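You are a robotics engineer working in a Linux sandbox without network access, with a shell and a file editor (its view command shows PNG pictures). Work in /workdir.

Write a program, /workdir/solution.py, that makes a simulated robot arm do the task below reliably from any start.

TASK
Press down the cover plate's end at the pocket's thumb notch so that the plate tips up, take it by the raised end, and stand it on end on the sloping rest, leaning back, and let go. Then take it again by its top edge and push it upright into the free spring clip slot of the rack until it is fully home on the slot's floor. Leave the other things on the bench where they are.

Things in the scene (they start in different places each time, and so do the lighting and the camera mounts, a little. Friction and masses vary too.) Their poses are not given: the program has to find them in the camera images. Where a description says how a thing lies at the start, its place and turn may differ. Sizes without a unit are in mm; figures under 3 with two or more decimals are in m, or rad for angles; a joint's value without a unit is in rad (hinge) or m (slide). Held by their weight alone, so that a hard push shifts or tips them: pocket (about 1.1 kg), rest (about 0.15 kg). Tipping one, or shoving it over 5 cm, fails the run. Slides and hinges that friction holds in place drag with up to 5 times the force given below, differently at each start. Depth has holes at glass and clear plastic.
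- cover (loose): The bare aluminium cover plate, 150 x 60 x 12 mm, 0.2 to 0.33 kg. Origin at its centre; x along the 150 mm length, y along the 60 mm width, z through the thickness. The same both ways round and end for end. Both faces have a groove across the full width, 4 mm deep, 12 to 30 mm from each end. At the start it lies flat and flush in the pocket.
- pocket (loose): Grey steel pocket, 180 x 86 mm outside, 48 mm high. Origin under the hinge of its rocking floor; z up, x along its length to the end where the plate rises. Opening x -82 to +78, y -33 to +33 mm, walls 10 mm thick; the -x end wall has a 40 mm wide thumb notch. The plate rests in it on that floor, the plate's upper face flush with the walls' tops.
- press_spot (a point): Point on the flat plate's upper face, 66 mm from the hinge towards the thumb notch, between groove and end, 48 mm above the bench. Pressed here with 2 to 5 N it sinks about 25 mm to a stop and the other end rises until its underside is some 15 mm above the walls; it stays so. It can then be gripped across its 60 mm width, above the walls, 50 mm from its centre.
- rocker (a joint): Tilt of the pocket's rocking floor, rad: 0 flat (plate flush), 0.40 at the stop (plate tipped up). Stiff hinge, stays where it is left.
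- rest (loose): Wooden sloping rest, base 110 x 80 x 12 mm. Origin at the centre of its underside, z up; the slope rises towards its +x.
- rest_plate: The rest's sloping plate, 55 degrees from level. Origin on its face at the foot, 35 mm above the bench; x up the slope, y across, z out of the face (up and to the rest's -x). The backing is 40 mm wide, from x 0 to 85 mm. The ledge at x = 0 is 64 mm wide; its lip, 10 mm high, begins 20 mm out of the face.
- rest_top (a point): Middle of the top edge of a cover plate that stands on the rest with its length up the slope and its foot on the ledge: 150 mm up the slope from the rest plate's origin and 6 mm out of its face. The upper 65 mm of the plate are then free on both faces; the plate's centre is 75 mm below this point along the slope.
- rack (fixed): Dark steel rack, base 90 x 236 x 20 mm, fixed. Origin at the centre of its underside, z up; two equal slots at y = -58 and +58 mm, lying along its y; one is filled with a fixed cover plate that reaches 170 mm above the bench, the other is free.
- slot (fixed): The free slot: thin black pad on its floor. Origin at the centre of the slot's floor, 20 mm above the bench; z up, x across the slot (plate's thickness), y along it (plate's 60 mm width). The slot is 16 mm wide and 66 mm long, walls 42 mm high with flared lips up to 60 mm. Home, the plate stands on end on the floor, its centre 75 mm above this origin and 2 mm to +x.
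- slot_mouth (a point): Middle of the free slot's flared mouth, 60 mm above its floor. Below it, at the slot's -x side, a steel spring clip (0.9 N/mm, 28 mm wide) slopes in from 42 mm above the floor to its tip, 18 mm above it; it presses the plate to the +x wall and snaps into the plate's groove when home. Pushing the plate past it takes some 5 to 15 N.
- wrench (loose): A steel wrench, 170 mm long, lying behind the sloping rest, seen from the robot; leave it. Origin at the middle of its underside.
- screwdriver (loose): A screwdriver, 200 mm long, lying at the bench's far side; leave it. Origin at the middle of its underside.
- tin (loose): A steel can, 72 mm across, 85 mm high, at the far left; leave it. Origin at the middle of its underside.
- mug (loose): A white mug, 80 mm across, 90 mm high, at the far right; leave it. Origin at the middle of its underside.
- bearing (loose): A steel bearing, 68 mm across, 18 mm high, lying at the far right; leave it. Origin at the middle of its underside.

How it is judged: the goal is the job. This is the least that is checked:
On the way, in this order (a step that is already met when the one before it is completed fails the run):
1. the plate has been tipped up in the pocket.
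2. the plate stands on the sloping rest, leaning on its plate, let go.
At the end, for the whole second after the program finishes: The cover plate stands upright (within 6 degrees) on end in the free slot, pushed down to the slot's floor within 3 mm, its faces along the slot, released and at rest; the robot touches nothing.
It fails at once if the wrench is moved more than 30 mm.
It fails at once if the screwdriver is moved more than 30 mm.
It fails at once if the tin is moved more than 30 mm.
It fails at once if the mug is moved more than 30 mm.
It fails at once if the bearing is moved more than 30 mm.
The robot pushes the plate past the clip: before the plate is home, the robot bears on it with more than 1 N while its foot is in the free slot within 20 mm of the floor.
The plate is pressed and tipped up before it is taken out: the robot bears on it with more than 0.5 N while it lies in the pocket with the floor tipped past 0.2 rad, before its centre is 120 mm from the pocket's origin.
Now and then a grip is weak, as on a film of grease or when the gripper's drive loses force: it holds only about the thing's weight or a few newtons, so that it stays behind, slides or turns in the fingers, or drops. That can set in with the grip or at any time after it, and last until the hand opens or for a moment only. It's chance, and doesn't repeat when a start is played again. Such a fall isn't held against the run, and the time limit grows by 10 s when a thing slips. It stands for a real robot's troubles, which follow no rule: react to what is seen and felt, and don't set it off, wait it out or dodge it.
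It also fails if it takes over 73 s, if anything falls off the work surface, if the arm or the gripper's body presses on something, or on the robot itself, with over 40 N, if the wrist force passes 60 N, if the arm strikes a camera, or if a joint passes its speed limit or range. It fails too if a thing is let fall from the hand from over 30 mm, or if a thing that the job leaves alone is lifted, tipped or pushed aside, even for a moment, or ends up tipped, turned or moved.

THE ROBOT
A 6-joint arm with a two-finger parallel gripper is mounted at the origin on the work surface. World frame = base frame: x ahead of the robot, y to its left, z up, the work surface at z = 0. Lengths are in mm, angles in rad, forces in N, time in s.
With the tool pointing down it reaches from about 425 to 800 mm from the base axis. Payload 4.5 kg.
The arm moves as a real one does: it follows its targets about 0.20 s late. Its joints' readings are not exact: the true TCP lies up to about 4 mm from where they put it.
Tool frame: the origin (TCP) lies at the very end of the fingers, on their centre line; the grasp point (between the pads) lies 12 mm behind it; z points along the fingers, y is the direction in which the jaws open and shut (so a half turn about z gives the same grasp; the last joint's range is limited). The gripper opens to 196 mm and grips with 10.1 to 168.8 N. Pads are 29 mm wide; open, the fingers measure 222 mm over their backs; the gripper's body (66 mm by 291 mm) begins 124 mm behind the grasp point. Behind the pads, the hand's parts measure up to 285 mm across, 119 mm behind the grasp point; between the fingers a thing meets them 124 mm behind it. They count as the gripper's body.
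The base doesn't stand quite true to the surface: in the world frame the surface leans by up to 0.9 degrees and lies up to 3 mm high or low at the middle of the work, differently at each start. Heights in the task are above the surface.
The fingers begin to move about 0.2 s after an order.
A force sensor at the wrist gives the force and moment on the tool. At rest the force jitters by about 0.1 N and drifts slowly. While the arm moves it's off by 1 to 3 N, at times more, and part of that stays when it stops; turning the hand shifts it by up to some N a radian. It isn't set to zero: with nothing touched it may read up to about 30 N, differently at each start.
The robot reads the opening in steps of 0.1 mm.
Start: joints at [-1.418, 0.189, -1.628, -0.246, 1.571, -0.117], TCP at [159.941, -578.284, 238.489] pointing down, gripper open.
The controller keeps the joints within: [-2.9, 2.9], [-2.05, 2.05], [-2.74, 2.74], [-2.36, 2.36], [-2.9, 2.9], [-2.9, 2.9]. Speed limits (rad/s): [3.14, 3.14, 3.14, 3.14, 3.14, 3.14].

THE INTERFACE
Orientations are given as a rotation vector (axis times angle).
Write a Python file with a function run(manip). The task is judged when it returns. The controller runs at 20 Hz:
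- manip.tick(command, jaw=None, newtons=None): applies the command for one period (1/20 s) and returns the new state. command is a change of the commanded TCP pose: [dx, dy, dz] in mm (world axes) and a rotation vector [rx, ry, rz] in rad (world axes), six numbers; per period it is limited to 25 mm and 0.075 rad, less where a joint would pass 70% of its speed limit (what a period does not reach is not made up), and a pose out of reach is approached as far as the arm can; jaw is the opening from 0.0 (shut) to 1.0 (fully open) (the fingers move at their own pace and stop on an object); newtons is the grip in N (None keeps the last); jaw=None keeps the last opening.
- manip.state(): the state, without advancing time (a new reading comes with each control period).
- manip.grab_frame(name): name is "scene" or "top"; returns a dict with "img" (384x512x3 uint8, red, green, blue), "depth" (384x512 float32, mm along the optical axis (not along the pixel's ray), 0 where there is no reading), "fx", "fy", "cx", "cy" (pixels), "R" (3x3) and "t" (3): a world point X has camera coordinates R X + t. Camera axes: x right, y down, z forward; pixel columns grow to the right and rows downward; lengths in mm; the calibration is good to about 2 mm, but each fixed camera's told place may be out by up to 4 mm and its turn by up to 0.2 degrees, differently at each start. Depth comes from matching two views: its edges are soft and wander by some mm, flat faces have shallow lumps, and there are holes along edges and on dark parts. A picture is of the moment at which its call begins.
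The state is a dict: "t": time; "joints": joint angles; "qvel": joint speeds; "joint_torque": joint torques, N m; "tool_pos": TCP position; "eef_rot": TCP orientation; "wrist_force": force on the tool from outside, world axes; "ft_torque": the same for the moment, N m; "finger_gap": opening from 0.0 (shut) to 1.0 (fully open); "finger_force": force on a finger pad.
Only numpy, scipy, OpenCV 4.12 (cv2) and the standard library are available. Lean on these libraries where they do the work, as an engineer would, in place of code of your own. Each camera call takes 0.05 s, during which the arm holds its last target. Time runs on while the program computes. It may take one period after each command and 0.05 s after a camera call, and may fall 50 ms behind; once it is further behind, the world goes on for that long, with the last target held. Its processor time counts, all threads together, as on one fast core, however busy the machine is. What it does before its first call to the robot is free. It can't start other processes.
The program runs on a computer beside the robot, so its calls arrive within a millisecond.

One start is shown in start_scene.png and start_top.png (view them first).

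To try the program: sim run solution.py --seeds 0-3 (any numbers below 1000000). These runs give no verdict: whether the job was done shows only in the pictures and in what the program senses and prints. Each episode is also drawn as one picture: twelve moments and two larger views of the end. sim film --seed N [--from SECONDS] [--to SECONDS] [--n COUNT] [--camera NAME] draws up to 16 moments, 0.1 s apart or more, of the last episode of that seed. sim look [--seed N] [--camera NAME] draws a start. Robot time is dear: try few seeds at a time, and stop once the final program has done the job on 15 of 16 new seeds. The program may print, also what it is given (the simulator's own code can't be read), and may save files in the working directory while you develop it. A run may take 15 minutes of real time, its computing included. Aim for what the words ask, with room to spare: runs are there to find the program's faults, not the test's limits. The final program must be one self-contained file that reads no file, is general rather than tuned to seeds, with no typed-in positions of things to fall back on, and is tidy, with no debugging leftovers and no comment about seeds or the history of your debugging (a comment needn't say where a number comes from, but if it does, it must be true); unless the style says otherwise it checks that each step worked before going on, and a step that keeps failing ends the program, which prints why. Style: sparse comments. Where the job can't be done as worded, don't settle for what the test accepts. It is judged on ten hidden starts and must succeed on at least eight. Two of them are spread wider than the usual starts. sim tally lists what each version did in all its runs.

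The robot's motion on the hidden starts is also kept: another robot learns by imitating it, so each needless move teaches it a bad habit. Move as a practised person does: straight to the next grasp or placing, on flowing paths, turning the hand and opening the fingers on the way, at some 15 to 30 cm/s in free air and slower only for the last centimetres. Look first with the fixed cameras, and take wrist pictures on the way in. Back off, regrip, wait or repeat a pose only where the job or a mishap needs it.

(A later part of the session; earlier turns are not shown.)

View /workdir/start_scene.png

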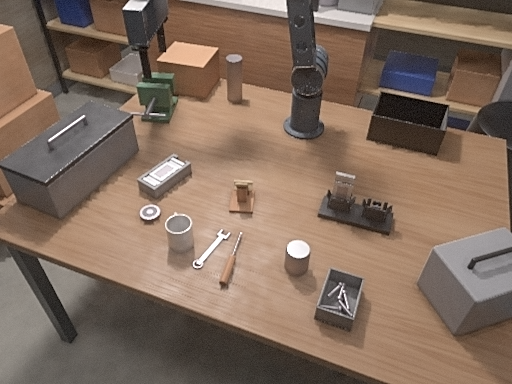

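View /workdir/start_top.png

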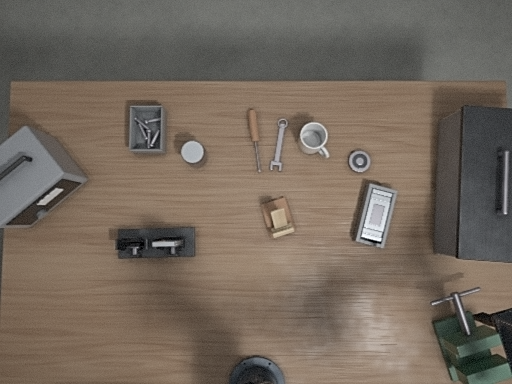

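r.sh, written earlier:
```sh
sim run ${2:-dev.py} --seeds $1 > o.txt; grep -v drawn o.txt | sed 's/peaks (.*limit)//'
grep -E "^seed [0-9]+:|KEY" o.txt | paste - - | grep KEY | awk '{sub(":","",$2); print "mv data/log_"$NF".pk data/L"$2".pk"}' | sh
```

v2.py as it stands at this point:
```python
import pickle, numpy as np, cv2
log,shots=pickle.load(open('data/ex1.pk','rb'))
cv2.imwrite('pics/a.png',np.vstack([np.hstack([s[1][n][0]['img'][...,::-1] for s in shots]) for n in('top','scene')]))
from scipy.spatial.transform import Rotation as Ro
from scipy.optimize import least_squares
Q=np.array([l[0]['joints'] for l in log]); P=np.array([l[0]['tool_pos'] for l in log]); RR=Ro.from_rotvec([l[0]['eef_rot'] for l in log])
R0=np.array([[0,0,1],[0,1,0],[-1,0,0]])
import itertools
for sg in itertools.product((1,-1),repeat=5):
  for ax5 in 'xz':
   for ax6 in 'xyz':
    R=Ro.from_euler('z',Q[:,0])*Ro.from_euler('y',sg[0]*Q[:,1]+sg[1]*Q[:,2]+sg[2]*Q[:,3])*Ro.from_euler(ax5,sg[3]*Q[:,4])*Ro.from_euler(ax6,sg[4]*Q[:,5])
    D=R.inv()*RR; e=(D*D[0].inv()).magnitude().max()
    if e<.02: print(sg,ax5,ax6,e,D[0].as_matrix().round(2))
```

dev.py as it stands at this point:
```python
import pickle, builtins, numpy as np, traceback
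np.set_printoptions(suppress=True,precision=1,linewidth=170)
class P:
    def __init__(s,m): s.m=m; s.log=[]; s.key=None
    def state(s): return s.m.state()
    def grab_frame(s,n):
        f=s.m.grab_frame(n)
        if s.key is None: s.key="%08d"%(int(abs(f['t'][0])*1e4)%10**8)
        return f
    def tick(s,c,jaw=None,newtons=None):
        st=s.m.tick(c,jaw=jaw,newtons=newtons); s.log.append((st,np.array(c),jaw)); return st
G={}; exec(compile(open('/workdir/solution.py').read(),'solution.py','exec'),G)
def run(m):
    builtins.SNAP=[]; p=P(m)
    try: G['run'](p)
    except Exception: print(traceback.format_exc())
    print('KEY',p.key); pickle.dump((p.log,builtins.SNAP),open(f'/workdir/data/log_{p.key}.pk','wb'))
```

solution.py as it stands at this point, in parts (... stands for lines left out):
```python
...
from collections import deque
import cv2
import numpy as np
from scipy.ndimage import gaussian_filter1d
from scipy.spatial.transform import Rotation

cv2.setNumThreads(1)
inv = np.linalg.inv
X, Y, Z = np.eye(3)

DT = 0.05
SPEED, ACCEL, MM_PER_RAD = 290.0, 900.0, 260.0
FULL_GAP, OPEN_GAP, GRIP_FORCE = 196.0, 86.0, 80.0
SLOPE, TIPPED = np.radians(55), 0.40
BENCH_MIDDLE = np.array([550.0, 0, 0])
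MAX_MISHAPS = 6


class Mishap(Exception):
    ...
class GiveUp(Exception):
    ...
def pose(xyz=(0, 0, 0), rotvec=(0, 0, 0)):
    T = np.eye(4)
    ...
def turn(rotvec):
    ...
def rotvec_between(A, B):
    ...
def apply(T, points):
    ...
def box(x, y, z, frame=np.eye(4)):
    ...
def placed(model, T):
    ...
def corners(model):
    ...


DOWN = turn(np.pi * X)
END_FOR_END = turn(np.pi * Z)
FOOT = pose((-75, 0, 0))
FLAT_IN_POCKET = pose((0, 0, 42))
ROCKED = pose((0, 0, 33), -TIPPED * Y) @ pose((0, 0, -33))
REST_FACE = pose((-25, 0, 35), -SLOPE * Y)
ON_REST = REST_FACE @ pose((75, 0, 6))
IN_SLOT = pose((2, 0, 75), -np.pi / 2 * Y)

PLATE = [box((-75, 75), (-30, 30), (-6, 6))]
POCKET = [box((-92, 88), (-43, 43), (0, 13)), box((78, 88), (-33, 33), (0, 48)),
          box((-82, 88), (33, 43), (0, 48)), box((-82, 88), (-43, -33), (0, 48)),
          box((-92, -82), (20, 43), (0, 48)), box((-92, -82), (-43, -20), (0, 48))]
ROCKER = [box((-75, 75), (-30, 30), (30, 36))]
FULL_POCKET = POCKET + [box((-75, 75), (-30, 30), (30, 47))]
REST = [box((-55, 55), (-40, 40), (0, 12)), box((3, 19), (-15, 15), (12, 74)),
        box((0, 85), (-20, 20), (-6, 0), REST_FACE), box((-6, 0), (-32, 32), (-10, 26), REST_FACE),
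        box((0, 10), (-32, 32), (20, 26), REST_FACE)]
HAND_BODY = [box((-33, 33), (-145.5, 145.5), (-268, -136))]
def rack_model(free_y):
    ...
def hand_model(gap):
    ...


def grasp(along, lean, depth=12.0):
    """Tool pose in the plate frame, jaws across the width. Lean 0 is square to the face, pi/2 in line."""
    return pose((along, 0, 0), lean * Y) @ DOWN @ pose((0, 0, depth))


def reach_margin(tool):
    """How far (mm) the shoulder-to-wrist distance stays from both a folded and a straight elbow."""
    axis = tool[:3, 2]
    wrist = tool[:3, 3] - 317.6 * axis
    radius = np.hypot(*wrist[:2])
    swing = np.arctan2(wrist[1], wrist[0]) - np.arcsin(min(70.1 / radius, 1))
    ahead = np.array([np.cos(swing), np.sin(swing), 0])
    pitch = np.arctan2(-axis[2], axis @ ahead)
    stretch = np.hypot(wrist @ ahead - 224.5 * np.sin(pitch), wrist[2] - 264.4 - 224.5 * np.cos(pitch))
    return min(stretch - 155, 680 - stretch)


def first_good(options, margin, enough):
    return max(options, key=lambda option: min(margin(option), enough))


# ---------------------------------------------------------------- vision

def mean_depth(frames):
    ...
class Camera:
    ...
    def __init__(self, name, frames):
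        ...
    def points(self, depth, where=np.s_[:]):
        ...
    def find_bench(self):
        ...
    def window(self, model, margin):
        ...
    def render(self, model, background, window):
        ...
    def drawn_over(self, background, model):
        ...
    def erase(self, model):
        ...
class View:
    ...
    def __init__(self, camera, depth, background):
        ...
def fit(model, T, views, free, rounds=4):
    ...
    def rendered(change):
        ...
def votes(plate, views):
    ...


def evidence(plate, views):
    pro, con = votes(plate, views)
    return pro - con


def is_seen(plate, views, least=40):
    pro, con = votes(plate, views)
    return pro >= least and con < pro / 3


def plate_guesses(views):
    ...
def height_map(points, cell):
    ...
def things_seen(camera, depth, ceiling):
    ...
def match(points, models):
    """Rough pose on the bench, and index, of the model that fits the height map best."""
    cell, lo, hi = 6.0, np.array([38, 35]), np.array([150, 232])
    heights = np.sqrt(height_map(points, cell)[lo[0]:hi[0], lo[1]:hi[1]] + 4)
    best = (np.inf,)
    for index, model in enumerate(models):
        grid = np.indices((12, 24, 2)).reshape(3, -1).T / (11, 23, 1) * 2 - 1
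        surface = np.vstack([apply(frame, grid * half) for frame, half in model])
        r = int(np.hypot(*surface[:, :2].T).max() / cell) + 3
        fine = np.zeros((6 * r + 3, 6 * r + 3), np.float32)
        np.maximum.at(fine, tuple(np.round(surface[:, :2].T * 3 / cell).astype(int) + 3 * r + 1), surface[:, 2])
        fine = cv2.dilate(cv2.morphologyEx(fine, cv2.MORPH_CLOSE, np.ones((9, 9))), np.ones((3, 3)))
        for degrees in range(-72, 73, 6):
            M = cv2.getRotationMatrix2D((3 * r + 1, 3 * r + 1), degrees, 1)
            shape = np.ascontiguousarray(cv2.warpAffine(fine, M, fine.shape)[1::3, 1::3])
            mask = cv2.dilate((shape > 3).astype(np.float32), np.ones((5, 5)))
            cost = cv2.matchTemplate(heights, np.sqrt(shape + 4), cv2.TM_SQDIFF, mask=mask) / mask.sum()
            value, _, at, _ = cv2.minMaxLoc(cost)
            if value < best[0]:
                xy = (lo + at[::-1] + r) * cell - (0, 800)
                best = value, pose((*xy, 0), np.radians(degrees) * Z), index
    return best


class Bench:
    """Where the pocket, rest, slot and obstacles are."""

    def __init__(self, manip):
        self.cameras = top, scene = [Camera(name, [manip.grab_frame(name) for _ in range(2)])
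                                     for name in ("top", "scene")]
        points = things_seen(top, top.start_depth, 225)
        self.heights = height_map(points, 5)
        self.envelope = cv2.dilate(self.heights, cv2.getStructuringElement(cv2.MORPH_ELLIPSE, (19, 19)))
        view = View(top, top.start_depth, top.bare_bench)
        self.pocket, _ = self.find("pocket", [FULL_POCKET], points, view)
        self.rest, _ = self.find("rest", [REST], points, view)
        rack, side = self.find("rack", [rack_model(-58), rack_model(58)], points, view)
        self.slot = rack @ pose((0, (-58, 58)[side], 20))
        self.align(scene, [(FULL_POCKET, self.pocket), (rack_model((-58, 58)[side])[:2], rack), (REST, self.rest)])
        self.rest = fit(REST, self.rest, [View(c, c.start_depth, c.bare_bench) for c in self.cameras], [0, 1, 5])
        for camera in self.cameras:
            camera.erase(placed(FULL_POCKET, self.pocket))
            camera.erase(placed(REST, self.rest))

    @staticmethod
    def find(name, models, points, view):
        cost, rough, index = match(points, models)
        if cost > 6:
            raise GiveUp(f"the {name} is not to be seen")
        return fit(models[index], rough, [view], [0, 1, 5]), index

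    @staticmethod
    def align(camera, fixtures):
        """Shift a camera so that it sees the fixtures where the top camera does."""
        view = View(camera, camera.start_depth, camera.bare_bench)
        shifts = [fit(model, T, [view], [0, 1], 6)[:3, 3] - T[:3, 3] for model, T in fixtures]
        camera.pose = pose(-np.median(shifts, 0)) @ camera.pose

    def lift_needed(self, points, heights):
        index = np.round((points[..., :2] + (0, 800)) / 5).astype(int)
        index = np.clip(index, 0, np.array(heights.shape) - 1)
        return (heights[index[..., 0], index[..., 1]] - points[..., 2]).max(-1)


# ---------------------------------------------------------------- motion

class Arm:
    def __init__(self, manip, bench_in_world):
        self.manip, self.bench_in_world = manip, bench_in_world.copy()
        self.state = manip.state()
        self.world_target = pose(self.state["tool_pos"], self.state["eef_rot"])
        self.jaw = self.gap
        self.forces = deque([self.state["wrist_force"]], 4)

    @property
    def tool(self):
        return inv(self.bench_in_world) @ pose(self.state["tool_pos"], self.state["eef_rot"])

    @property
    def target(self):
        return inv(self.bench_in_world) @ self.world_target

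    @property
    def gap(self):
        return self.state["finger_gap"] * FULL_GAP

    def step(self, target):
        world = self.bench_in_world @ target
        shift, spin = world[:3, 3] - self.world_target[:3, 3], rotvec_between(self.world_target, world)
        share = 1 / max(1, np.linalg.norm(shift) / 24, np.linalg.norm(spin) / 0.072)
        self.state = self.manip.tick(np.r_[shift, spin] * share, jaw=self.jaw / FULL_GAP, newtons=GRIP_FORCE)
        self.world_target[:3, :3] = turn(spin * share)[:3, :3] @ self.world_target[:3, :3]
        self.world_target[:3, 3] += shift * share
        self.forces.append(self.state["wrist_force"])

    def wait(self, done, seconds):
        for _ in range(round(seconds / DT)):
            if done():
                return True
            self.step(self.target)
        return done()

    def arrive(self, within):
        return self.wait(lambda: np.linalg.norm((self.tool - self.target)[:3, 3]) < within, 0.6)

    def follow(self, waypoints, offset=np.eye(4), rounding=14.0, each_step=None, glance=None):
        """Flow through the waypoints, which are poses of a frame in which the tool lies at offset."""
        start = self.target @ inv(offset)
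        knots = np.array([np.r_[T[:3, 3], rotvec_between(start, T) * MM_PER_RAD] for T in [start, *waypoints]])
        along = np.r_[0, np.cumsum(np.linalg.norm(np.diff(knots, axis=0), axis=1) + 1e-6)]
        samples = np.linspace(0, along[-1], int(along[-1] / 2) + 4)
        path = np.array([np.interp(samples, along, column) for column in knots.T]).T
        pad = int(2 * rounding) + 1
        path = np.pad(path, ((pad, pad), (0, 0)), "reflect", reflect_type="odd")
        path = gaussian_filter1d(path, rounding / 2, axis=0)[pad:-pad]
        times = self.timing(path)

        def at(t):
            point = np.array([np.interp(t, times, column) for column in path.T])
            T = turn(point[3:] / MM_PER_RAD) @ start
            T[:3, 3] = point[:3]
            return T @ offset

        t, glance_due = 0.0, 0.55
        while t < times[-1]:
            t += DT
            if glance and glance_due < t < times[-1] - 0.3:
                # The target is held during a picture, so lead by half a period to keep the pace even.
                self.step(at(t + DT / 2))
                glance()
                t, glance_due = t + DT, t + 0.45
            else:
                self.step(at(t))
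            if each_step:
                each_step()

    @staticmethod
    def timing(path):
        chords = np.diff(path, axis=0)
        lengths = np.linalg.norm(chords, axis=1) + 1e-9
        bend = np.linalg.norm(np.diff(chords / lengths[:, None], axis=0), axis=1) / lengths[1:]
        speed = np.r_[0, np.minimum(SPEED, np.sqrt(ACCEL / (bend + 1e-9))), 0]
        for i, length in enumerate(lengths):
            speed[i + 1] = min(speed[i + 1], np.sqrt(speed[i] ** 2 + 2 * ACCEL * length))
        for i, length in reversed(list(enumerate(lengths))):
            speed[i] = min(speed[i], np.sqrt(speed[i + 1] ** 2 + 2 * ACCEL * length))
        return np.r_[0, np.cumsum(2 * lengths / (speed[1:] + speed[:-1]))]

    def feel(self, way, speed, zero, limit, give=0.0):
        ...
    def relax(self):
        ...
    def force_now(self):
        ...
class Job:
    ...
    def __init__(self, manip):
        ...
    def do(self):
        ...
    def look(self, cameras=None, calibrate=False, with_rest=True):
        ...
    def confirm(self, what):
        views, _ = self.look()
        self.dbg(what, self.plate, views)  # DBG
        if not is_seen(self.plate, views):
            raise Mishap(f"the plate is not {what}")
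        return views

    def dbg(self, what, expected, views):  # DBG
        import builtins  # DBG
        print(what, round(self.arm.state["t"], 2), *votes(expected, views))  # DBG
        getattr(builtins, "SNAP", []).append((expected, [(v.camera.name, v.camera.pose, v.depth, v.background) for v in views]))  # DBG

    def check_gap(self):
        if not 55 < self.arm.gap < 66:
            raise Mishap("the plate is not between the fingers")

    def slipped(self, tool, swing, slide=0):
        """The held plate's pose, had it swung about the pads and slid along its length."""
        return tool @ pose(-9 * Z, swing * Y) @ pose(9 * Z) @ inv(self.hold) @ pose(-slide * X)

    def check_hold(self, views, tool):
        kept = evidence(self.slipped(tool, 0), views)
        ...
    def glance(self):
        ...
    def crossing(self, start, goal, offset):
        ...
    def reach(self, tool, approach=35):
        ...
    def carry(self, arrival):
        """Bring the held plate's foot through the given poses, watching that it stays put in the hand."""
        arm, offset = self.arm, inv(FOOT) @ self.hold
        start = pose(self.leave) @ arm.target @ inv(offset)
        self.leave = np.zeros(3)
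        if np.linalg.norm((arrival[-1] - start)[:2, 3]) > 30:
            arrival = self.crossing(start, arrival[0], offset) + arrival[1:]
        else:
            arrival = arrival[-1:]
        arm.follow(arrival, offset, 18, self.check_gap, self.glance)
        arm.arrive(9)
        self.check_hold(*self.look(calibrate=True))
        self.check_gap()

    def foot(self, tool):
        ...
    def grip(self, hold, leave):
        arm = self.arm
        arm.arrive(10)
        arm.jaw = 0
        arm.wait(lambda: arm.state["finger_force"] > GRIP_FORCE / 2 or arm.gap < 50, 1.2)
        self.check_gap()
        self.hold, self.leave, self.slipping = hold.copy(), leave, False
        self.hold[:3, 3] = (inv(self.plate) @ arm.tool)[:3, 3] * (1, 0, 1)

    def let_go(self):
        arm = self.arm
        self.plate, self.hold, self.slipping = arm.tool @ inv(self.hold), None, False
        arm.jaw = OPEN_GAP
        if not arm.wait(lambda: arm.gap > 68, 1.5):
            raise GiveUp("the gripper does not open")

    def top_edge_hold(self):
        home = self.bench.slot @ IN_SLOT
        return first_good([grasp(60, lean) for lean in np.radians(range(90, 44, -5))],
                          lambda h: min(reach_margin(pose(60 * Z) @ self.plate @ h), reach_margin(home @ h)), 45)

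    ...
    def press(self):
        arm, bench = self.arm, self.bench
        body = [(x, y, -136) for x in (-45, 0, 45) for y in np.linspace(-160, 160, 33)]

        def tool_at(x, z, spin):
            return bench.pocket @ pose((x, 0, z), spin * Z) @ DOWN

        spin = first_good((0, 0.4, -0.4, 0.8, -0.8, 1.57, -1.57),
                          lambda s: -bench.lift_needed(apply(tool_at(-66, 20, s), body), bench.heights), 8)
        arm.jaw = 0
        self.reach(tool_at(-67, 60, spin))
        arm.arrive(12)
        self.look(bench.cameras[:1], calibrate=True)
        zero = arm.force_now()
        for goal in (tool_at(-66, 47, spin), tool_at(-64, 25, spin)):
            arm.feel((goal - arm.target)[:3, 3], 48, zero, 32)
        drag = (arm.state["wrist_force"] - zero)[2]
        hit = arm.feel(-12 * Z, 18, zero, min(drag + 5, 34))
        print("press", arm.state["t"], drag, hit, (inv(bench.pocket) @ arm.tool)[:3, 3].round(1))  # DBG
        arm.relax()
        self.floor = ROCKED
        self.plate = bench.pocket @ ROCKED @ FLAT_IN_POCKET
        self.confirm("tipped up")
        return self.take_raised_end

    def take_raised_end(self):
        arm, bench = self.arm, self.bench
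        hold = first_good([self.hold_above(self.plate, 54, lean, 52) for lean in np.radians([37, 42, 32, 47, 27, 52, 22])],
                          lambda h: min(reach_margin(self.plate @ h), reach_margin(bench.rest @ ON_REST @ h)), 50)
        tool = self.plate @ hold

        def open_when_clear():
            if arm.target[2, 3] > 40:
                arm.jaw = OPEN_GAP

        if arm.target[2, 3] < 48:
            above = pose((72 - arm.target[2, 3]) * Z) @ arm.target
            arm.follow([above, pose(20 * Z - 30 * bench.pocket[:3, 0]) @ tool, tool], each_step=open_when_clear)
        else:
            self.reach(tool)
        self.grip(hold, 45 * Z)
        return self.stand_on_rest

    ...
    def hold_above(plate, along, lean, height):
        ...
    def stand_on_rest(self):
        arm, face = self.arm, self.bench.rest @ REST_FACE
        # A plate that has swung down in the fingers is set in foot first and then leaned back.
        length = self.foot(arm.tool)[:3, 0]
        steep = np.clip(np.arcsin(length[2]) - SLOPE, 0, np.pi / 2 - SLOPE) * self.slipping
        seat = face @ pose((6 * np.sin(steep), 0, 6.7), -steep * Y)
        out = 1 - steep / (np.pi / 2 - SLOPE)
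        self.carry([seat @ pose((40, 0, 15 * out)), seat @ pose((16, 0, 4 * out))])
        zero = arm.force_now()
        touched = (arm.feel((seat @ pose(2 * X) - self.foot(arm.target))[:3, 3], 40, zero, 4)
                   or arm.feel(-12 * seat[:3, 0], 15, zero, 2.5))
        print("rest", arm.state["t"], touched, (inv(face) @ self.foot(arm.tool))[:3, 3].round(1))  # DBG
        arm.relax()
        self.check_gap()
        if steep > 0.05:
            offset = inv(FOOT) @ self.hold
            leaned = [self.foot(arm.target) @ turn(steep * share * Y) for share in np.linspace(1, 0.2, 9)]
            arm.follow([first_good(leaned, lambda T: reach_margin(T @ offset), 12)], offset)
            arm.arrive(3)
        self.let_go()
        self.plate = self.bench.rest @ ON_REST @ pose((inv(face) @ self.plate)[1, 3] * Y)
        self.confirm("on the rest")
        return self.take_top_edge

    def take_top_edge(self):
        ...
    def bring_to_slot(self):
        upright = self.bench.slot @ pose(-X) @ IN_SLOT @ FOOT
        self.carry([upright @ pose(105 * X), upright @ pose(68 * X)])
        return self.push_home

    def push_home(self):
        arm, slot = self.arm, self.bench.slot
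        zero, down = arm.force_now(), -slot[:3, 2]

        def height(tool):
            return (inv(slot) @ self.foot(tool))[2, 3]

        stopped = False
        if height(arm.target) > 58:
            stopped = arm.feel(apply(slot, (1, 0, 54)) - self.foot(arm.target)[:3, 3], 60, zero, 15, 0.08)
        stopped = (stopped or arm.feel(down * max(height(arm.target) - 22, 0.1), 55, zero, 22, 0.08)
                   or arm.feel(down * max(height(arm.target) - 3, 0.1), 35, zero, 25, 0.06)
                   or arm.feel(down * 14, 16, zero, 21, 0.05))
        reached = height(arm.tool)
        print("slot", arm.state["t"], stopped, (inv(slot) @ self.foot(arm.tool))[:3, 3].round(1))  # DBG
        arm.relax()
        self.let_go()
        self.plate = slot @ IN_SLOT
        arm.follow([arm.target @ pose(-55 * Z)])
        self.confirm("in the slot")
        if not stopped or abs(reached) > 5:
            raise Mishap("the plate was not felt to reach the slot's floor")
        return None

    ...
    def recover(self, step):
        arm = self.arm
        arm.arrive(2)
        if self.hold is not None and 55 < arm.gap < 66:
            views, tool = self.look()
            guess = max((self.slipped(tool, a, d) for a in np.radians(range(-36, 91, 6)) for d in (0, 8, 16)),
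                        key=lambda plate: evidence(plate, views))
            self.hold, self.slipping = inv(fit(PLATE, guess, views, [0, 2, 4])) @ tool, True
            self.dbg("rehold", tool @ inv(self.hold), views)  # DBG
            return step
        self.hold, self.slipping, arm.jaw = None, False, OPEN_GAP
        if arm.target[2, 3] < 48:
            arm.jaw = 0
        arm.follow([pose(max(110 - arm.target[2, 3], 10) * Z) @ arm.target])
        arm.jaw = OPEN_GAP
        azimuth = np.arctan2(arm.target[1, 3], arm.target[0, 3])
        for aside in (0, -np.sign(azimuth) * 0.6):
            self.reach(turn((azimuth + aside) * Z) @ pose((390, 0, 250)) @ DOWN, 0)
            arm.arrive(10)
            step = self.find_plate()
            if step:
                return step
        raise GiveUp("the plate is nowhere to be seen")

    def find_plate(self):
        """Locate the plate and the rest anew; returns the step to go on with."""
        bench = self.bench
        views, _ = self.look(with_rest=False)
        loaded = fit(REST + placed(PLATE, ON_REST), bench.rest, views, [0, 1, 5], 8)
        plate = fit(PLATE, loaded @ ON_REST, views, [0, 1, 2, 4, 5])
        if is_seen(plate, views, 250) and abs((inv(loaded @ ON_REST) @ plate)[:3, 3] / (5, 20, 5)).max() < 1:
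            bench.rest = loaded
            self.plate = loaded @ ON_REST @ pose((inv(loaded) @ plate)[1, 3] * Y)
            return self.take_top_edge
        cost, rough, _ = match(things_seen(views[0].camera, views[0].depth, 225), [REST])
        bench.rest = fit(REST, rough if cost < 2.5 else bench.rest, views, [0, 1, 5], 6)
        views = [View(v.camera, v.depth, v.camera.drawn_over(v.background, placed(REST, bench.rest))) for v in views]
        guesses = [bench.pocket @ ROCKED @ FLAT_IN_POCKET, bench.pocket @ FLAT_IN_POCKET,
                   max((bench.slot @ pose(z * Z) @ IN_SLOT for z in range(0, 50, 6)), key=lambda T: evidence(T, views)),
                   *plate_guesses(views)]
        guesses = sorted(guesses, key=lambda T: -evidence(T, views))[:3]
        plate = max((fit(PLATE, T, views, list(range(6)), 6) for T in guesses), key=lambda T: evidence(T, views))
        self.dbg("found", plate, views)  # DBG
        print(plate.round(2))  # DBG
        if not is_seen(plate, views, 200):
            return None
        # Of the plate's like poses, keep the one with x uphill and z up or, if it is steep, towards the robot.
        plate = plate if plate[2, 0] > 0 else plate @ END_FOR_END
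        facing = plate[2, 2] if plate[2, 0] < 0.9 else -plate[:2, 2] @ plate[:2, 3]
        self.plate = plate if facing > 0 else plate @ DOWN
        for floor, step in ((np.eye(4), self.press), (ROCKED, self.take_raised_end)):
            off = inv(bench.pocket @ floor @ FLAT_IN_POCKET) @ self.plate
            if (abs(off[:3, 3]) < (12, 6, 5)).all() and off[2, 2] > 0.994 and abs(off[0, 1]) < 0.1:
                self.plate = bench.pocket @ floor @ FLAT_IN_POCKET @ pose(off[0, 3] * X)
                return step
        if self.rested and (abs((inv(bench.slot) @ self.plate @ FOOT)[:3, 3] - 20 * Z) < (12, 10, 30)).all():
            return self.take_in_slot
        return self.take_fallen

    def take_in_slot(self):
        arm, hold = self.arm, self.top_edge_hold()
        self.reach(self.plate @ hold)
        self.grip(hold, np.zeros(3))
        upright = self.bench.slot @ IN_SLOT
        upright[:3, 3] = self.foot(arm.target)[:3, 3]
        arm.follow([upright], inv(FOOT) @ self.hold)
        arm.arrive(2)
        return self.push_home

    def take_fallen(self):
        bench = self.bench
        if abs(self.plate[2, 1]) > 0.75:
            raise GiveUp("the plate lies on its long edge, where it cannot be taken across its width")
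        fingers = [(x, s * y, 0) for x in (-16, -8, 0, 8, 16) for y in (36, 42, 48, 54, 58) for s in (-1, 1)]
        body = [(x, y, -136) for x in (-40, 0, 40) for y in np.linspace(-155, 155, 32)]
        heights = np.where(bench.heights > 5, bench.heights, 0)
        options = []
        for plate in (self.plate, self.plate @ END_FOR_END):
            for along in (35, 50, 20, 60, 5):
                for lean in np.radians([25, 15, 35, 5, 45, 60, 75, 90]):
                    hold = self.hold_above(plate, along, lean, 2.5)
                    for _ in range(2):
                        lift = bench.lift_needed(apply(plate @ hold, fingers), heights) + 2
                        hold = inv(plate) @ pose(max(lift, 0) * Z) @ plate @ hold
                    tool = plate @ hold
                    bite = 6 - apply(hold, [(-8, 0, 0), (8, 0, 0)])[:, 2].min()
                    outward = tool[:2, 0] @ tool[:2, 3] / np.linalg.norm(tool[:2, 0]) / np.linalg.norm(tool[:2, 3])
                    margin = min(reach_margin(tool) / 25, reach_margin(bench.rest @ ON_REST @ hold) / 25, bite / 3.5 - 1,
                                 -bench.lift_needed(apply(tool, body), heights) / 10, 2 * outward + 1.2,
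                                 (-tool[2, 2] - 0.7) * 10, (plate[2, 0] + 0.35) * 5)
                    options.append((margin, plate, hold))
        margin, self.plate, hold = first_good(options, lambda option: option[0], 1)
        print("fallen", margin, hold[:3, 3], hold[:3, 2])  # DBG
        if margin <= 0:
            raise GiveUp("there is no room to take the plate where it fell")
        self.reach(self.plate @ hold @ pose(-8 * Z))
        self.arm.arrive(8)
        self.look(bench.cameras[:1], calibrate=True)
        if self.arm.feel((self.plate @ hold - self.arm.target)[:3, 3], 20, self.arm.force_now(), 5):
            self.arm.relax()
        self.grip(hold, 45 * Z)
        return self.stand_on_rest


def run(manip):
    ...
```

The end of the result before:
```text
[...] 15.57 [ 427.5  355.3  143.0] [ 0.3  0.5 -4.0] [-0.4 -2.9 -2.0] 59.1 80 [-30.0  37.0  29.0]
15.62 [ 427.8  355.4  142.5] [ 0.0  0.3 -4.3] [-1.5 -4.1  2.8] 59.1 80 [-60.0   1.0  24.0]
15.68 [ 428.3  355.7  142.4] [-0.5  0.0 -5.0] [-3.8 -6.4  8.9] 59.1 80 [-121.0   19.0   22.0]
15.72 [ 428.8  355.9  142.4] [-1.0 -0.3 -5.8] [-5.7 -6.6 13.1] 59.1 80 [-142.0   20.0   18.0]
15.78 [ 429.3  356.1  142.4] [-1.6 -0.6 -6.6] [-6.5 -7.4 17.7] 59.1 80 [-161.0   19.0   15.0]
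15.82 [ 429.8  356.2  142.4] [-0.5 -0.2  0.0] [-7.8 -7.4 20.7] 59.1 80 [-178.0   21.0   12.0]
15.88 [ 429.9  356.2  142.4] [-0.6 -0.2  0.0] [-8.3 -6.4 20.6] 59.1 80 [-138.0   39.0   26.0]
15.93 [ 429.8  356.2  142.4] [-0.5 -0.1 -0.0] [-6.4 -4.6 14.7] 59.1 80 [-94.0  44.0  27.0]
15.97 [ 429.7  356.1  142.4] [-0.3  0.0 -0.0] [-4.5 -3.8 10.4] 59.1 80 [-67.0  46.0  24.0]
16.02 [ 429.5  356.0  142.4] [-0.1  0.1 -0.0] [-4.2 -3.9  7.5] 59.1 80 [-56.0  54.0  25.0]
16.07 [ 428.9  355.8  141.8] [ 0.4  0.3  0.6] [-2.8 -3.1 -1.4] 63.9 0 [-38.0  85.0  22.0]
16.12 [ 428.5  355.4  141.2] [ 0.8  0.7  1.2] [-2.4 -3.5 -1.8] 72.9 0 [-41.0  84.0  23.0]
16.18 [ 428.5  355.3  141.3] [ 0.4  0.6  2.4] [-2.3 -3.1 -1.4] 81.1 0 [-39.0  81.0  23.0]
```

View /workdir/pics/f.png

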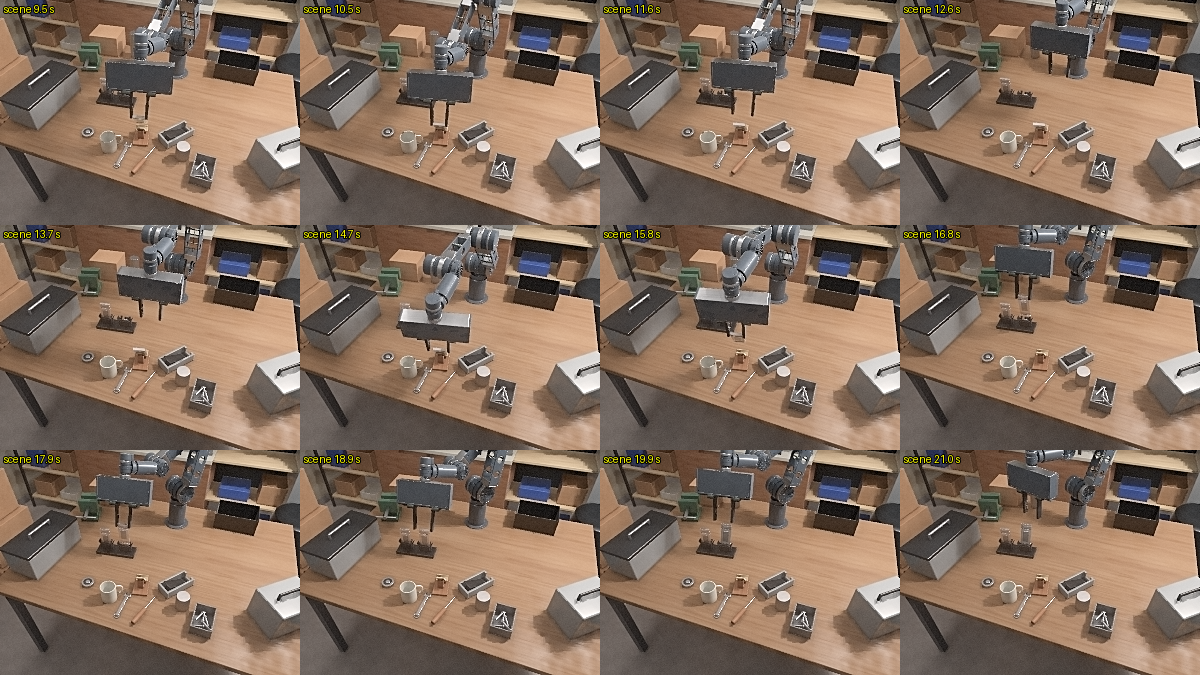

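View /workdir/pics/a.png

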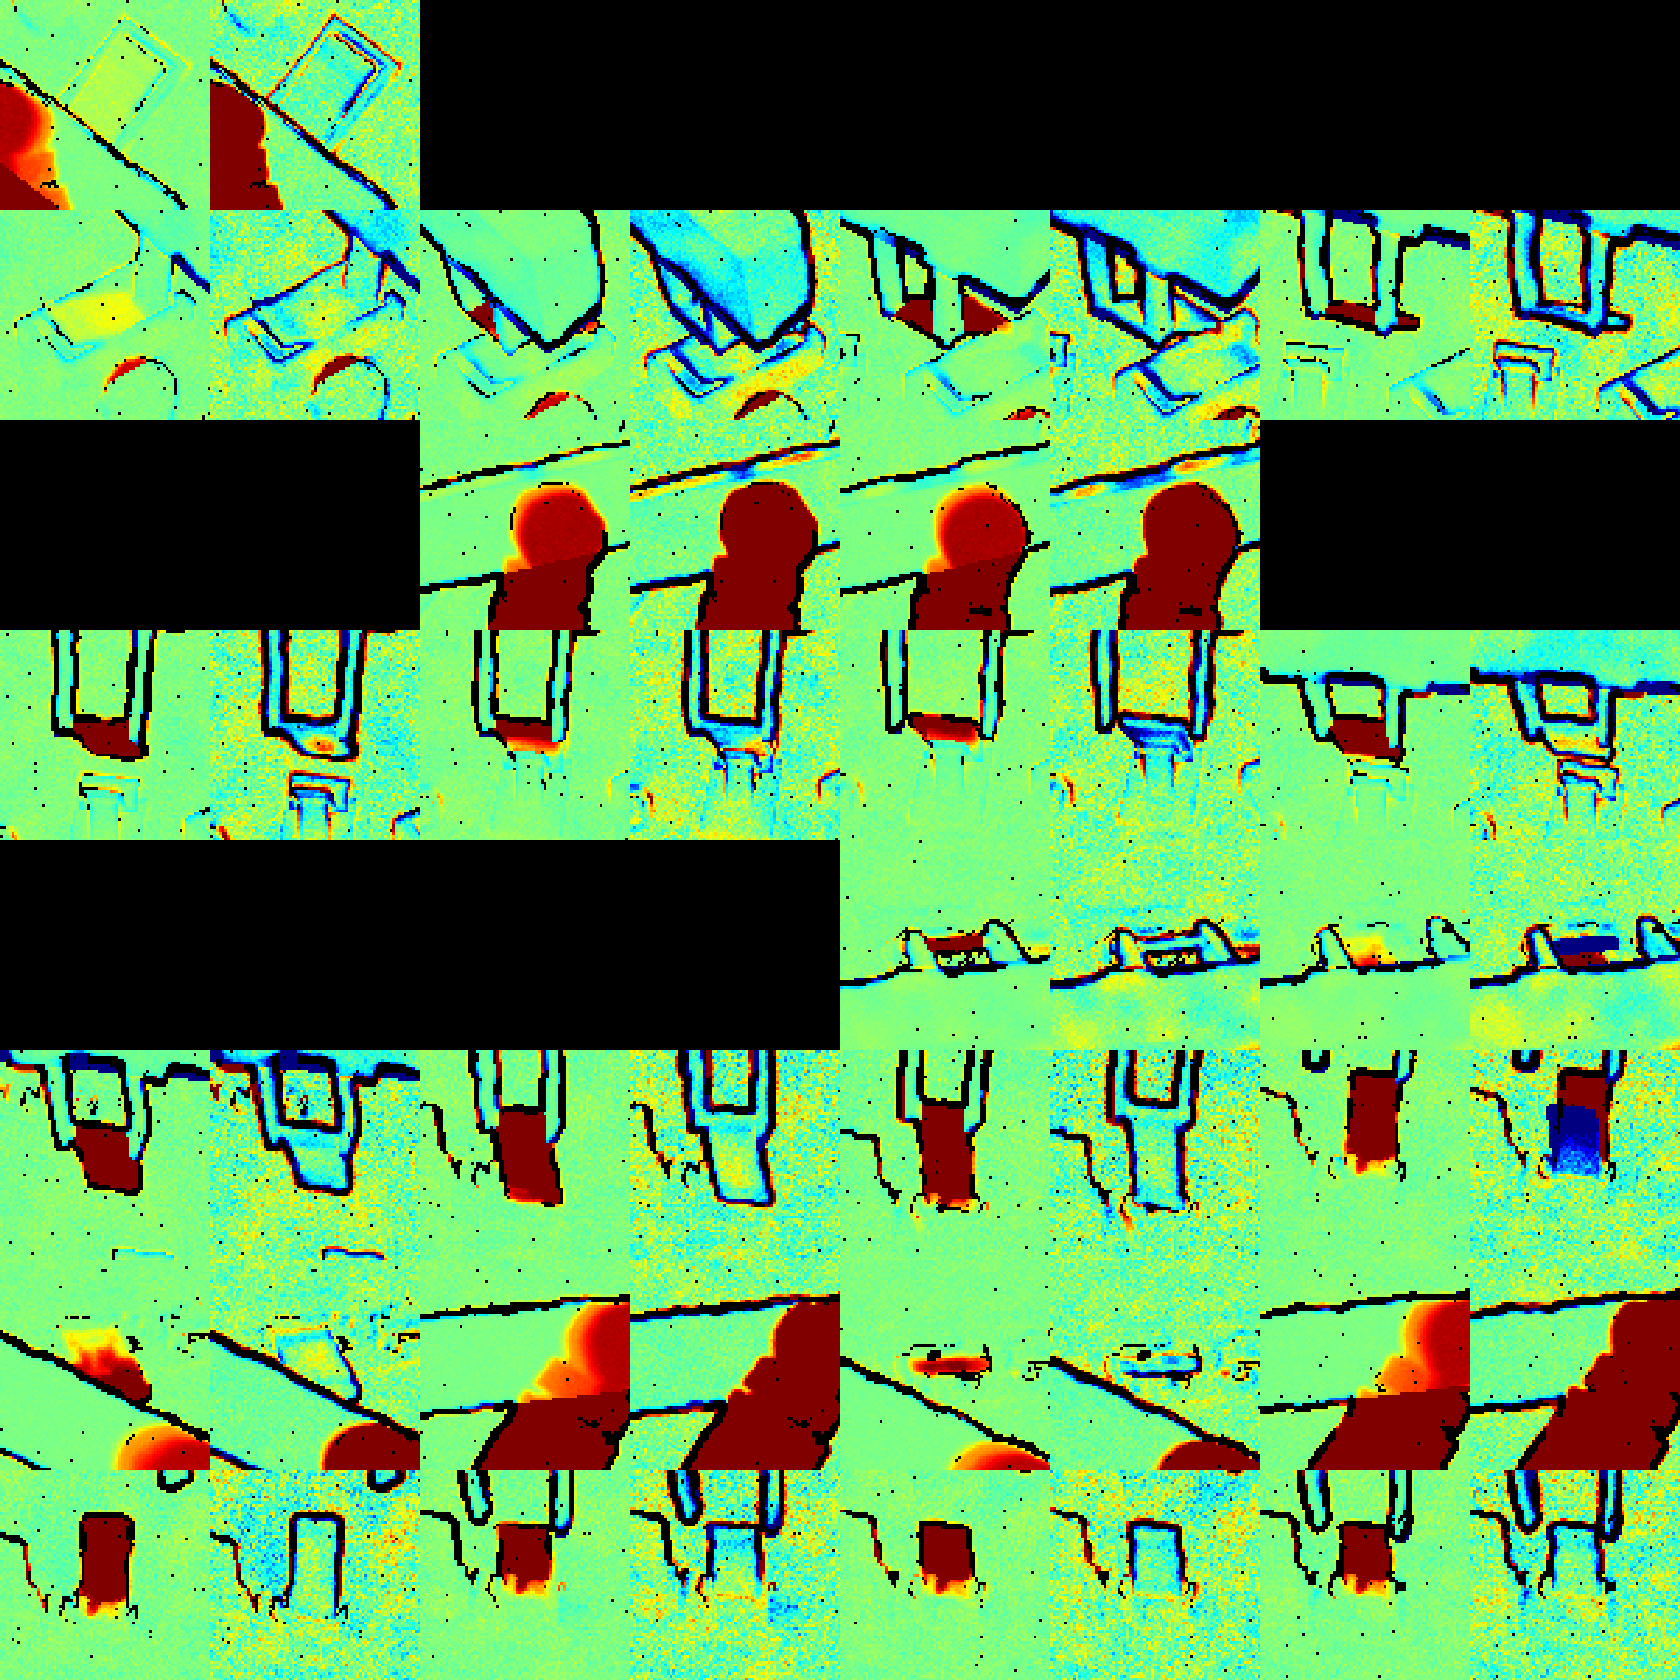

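```bash
cd /workdir; python3 - <<'E'
s=open('solution.py').read()
def rep(a,b,n=1):
    global s
    assert s.count(a)>=1,a
    s=s.replace(a,b)
a=s.index("def reach_margin("); b=s.index("def first_good(")
s=s[:a]+'''def inverse_kinematics(tools):
    """Joint angles, and the shoulder-to-wrist distance, for an array of world tool poses."""
    upper, fore = 373.9, 310.6
    x, y, z = (tools[:, :3, 3] - 317.6 * tools[:, :3, 2]).T
    side = np.arcsin(np.minimum(70.1 / np.hypot(x, y), 1))
    swing = np.arctan2(y, x) - side
    wrist = Rotation.from_euler("z", -swing) * Rotation.from_matrix(tools[:, :3, [1, 2, 0]] * (-1, -1, 1))
    pitch, bend, roll = wrist.as_euler("YZY").T
    out, up = np.hypot(x, y) * np.cos(side) - 224.5 * np.sin(pitch), z - 264.4 - 224.5 * np.cos(pitch)
    stretch = np.hypot(out, up)
    elbow = np.arccos(np.clip((stretch ** 2 - upper ** 2 - fore ** 2) / (2 * upper * fore), -1, 1))
    shoulder = np.arctan2(out, up) - np.arctan2(fore * np.sin(elbow), upper + fore * np.cos(elbow))
    return np.c_[swing, shoulder, -elbow, pitch - shoulder - elbow, bend, -roll], stretch


'''+s[b:]
rep("FULL_GAP, OPEN_GAP","JOINT_SPEED, STRETCH = 1.35, (160.0, 676.0)\nFULL_GAP, OPEN_GAP")
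rep('''        self.jaw = self.gap
''','''        self.jaw, self.holding = self.gap, False
''')
rep('''    def step(self, target):
        world = self.bench_in_world @ target
        shift, spin = world[:3, 3] - self.world_target[:3, 3], rotvec_between(self.world_target, world)
        share = 1 / max(1, np.linalg.norm(shift) / 24, np.linalg.norm(spin) / 0.072)
''','''    @property
    def has_plate(self):
        return 55 < self.gap < 66

    def reach_margin(self, *tools):
        stretch = inverse_kinematics(self.bench_in_world @ np.array(tools))[1]
        return min(stretch.min() - STRETCH[0], STRETCH[1] - stretch.max())

    def step(self, target):
        """One period, kept inside the controller's limits so that its target stays known."""
        world = self.bench_in_world @ target
        shift, spin = world[:3, 3] - self.world_target[:3, 3], rotvec_between(self.world_target, world)
        joints = np.diff(inverse_kinematics(np.array([self.world_target, world]))[0], axis=0)
        share = 1 / max(1, np.linalg.norm(shift) / 24, np.linalg.norm(spin) / 0.072, abs(joints).max() / 0.1)
''')
rep('''        self.forces.append(self.state["wrist_force"])
''','''        self.forces.append(self.state["wrist_force"])
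        if self.holding and not self.has_plate:
            raise Mishap("the plate slipped out of the fingers")
''')
rep('''        times = self.timing(path)

        def at(t):
            point = np.array([np.interp(t, times, column) for column in path.T])
            T = turn(point[3:] / MM_PER_RAD) @ start
            T[:3, 3] = point[:3]
            return T @ offset
''','''
        def tools(points):
            T = np.tile(start, (len(points), 1, 1))
            T[:, :3, :3] = Rotation.from_rotvec(points[:, 3:] / MM_PER_RAD).as_matrix() @ start[:3, :3]
            T[:, :3, 3] = points[:, :3]
            return T @ offset

        def at(t):
            return tools(np.array([[np.interp(t, times, column) for column in path.T]]))[0]

        stretch = inverse_kinematics(self.bench_in_world @ tools(path))[1]
        path[:, :2] *= 1 + (1.3 * (np.clip(stretch, *STRETCH) - stretch) / np.hypot(*path[:, :2].T))[:, None]
        times = self.timing(path, inverse_kinematics(self.bench_in_world @ tools(path))[0])
''')
rep("def timing(path):","def timing(path, joints):")
rep('''        speed = np.r_[0, np.minimum(SPEED, np.sqrt(ACCEL / (bend + 1e-9))), 0]
''','''        cap = np.minimum(SPEED, JOINT_SPEED * lengths / (abs(np.diff(joints, axis=0)).max(1) + 1e-9))
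        speed = np.r_[0, np.clip(np.sqrt(ACCEL / (bend + 1e-9)), 15, np.maximum(cap[1:], 15)), 0]
''')
a=s.index("    def check_gap("); b=s.index("    def slipped(")
s=s[:a]+s[b:]
rep("18, self.check_gap, self.glance)","18, glance=self.glance)")
rep('''        self.check_hold(*self.look(calibrate=True))
        self.check_gap()
''','''        self.check_hold(*self.look(calibrate=True))
''')
rep('''        self.check_gap()
        self.hold, self.leave, self.slipping = hold.copy(), leave, False
''','''        if not arm.has_plate:
            raise Mishap("the fingers missed the plate")
        self.hold, self.leave, arm.holding = hold.copy(), leave, True
''')
rep('''        self.plate, self.hold, self.slipping = arm.tool @ inv(self.hold), None, False
        arm.jaw = OPEN_GAP
''','''        self.plate, self.hold, self.slipping = arm.tool @ inv(self.hold), None, False
        arm.jaw, arm.holding = OPEN_GAP, False
''')
rep("        self.check_gap()\n","")
rep("min(reach_margin(pose(60 * Z) @ self.plate @ h), reach_margin(home @ h)), 45)","self.arm.reach_margin(pose(60 * Z) @ self.plate @ h, home @ h), 40)")
rep("min(reach_margin(self.plate @ h), reach_margin(bench.rest @ ON_REST @ h)), 50)","arm.reach_margin(self.plate @ h, bench.rest @ ON_REST @ h), 45)")
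rep("lambda T: reach_margin(T @ offset), 12)","lambda T: arm.reach_margin(T @ offset), 8)")
rep("min(reach_margin(tool) / 25, reach_margin(bench.rest @ ON_REST @ hold) / 25, bite","min(self.arm.reach_margin(tool, bench.rest @ ON_REST @ hold) / 25, bite")
rep("REST_FACE = pose((-25","TIPPED_UP = ROCKED @ FLAT_IN_POCKET @ pose(-5 * X)\nREST_FACE = pose((-25")
rep('''        self.plate = bench.pocket @ ROCKED @ FLAT_IN_POCKET
''','''        self.plate = bench.pocket @ TIPPED_UP
''')
rep("guesses = [bench.pocket @ ROCKED @ FLAT_IN_POCKET,","guesses = [bench.pocket @ TIPPED_UP,")
rep("self.plate, 54, lean","self.plate, 57, lean")
rep('''        if not is_seen(self.plate, views):
            raise Mishap(f"the plate is not {what}")
        return views
''','''        nudged = max((self.plate @ pose(d * Z) for d in (0, -3, 3)), key=lambda plate: evidence(plate, views))
        if not is_seen(nudged, views, 25):
            raise Mishap(f"the plate is not {what}")
''')
rep("def is_seen(plate, views, least=40):","def is_seen(plate, views, least):")
rep("con < pro / 3","con < pro / 2")
rep("arm.feel(-12 * Z, 18,","arm.feel(-12 * Z, 16,")
rep("self.bench.slot @ pose(-X) @ IN_SLOT @ FOOT","self.bench.slot @ IN_SLOT @ FOOT")
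rep("(1, 0, 54)","(2, 0, 54)")
rep("zero, 21, 0.05","zero, 18, 0.05")
rep('''        arm.relax()
        self.let_go()
        self.plate = slot @ IN_SLOT
''','''        arm.relax()
        if stopped and reached > 24:
            arm.follow([pose((68 - reached) * Z) @ arm.target])
            raise Mishap("the plate caught in the slot's mouth")
        self.let_go()
        self.plate = slot @ IN_SLOT
''')
rep('''        arm.arrive(2)
        if self.hold is not None and 55 < arm.gap < 66:
''','''        arm.holding = False
        arm.arrive(2)
        if self.hold is not None and arm.has_plate:
''')
rep('''            return step
        self.hold, self.slipping, arm.jaw = None, False, OPEN_GAP
        if arm.target[2, 3] < 48:
            arm.jaw = 0
        arm.follow([pose(max(110 - arm.target[2, 3], 10) * Z) @ arm.target])
''','''            arm.holding = True
            return self.bring_to_slot if step == self.push_home else step
        self.hold, self.slipping = None, False
        if arm.target[2, 3] < 75:
            arm.follow([pose((90 - arm.target[2, 3]) * Z) @ arm.target])
''')
open('solution.py','w').write(s)
E
python3 - <<'E'
import pickle
from solution import *
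log,shots=pickle.load(open('data/ex1.pk','rb'))
T=np.array([pose(l[0]['tool_pos'],l[0]['eef_rot']) for l in log[:280]]); Q=np.array([l[0]['joints'] for l in log[:280]])
print(abs(inverse_kinematics(T)[0]-Q).max(0))
E
sed -i "s/    print('KEY',p.key)/    c=p.log[0][0]['tool_pos']+sum(l[1][:3] for l in p.log); print('drift',c-m.state()['tool_pos'])\n&/" dev.py
sh r.sh 0; sh r.sh 21-22;
```

```text
[9.79117370e-05 3.06112242e-04 6.25103439e-04 4.06768631e-04
 3.10738060e-05 9.47119221e-05]
seed 0: ran (24.74 s, 0.34 s of it while the program computed)
  : {'wrist_N': 23.39, 'joint_speed': 0.45}
  printed:
    calib 4.0417 [0.6 0.  4.5]
    press 5.5917 7.6011173974799675 True [-64.1   1.4  20.3]
    tipped up 5.69 779 47
    7.8 s: the plate slipped out of the fingers.
    found 9.84 965 50
    [[  0.8   0.6  -0.3 588.7]
     [ -0.5   0.8   0.2 165.5]
     [  0.4  -0.    0.9  36.7]
     [  0.    0.    0.    1. ]]
    hold 58 55 12.94 58 0
    hold 172 36 13.39 181 9
    hold 59 -39 13.84 70 11
    hold 172 62 14.29 173 1
    calib 14.8417 [-1.7  0.  -0.1]
    hold 136 48 14.84 155 19
    rest 15.8917 True [-3.7 -0.5  6.9]
    on the rest 16.29 70 43
    hold 180 52 18.74 181 1
    hold 316 84 19.19 322 6
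    hold 478 186 19.64 483 5
    calib 20.4417 [ 0.2  1.1 -0.2]
    hold 607 246 20.44 612 5
    slot 22.4917 True [ 5.1 -1.2 -0.2]
    in the slot 23.39 378 46
    The plate is home.
    drift [-3.9  0.3  6.1]
    KEY 00040179
1 run
seed 21: ran (24.42 s, 0.32 s of it while the program computed)
  : {'wrist_N': 36.37, 'joint_speed': 0.43}
  printed:
    calib 4.3 [3.4 2.5 4.2]
    press 5.75 7.523621809896637 True [-63.    0.8  21.7]
    tipped up 5.85 652 86
    hold 259 63 8.15 271 12
    hold 70 32 8.6 77 7
    hold 198 57 9.05 198 0
    calib 9.6 [ 0.3  0.4 -0.8]
    hold 194 115 9.6 212 18
    rest 10.3 True [ 1.4 -0.2  6.8]
    on the rest 10.7 182 7
    hold 189 32 13.65 192 3
    hold 313 106 14.1 325 12
    hold 395 165 14.55 402 7
    hold 390 146 15.0 403 13
    calib 15.65 [-1.6  0.7 -1. ]
    hold 354 106 15.65 368 14
    slot 17.1 True [ 4.5 -0.4 12. ]
    in the slot 18.0 253 7
    18.0 s: the plate was not felt to reach the slot's floor.
    found 19.3 350 14
    [[   0.     0.3   -1.   413.6]
     [  -0.     1.     0.3 -305.7]
     [   1.     0.     0.   105.4]
     [   0.     0.     0.     1. ]]
    slot 22.1667 True [ 0.8  3.2 -0.5]
    in the slot 23.07 247 16
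    The plate is home.
    drift [-0.5  0.6  7.5]
    KEY 00215150
seed 22: ran (18.71 s, 0.31 s of it while the program computed)
  : {'wrist_N': 20.0, 'joint_speed': 0.46}
  printed:
    calib 3.5083 [-3.6 -1.3 -1. ]
    press 4.9083 7.389882958542525 True [-64.   -1.5  20.8]
    tipped up 5.01 577 80
    hold 195 51 7.31 207 12
    hold 92 37 7.76 118 26
    hold 20 -79 8.21 27 7
    calib 9.1083 [ 0.8 -0.1  0.6]
    hold 108 -5 9.11 121 13
    rest 9.9083 True [ 0.8 -0.4  6.9]
    on the rest 10.31 94 2
    hold 158 67 12.91 159 1
    hold 335 84 13.36 344 9
    hold 567 314 13.81 569 2
    calib 14.4083 [ 0.1  1.1 -0.4]
    hold 681 363 14.41 682 1
    slot 16.4583 True [ 4.4 -0.3 -0.4]
    in the slot 17.36 466 8
    The plate is home.
    drift [-3.6  0.   6. ]
    KEY 00094353
2 run
```

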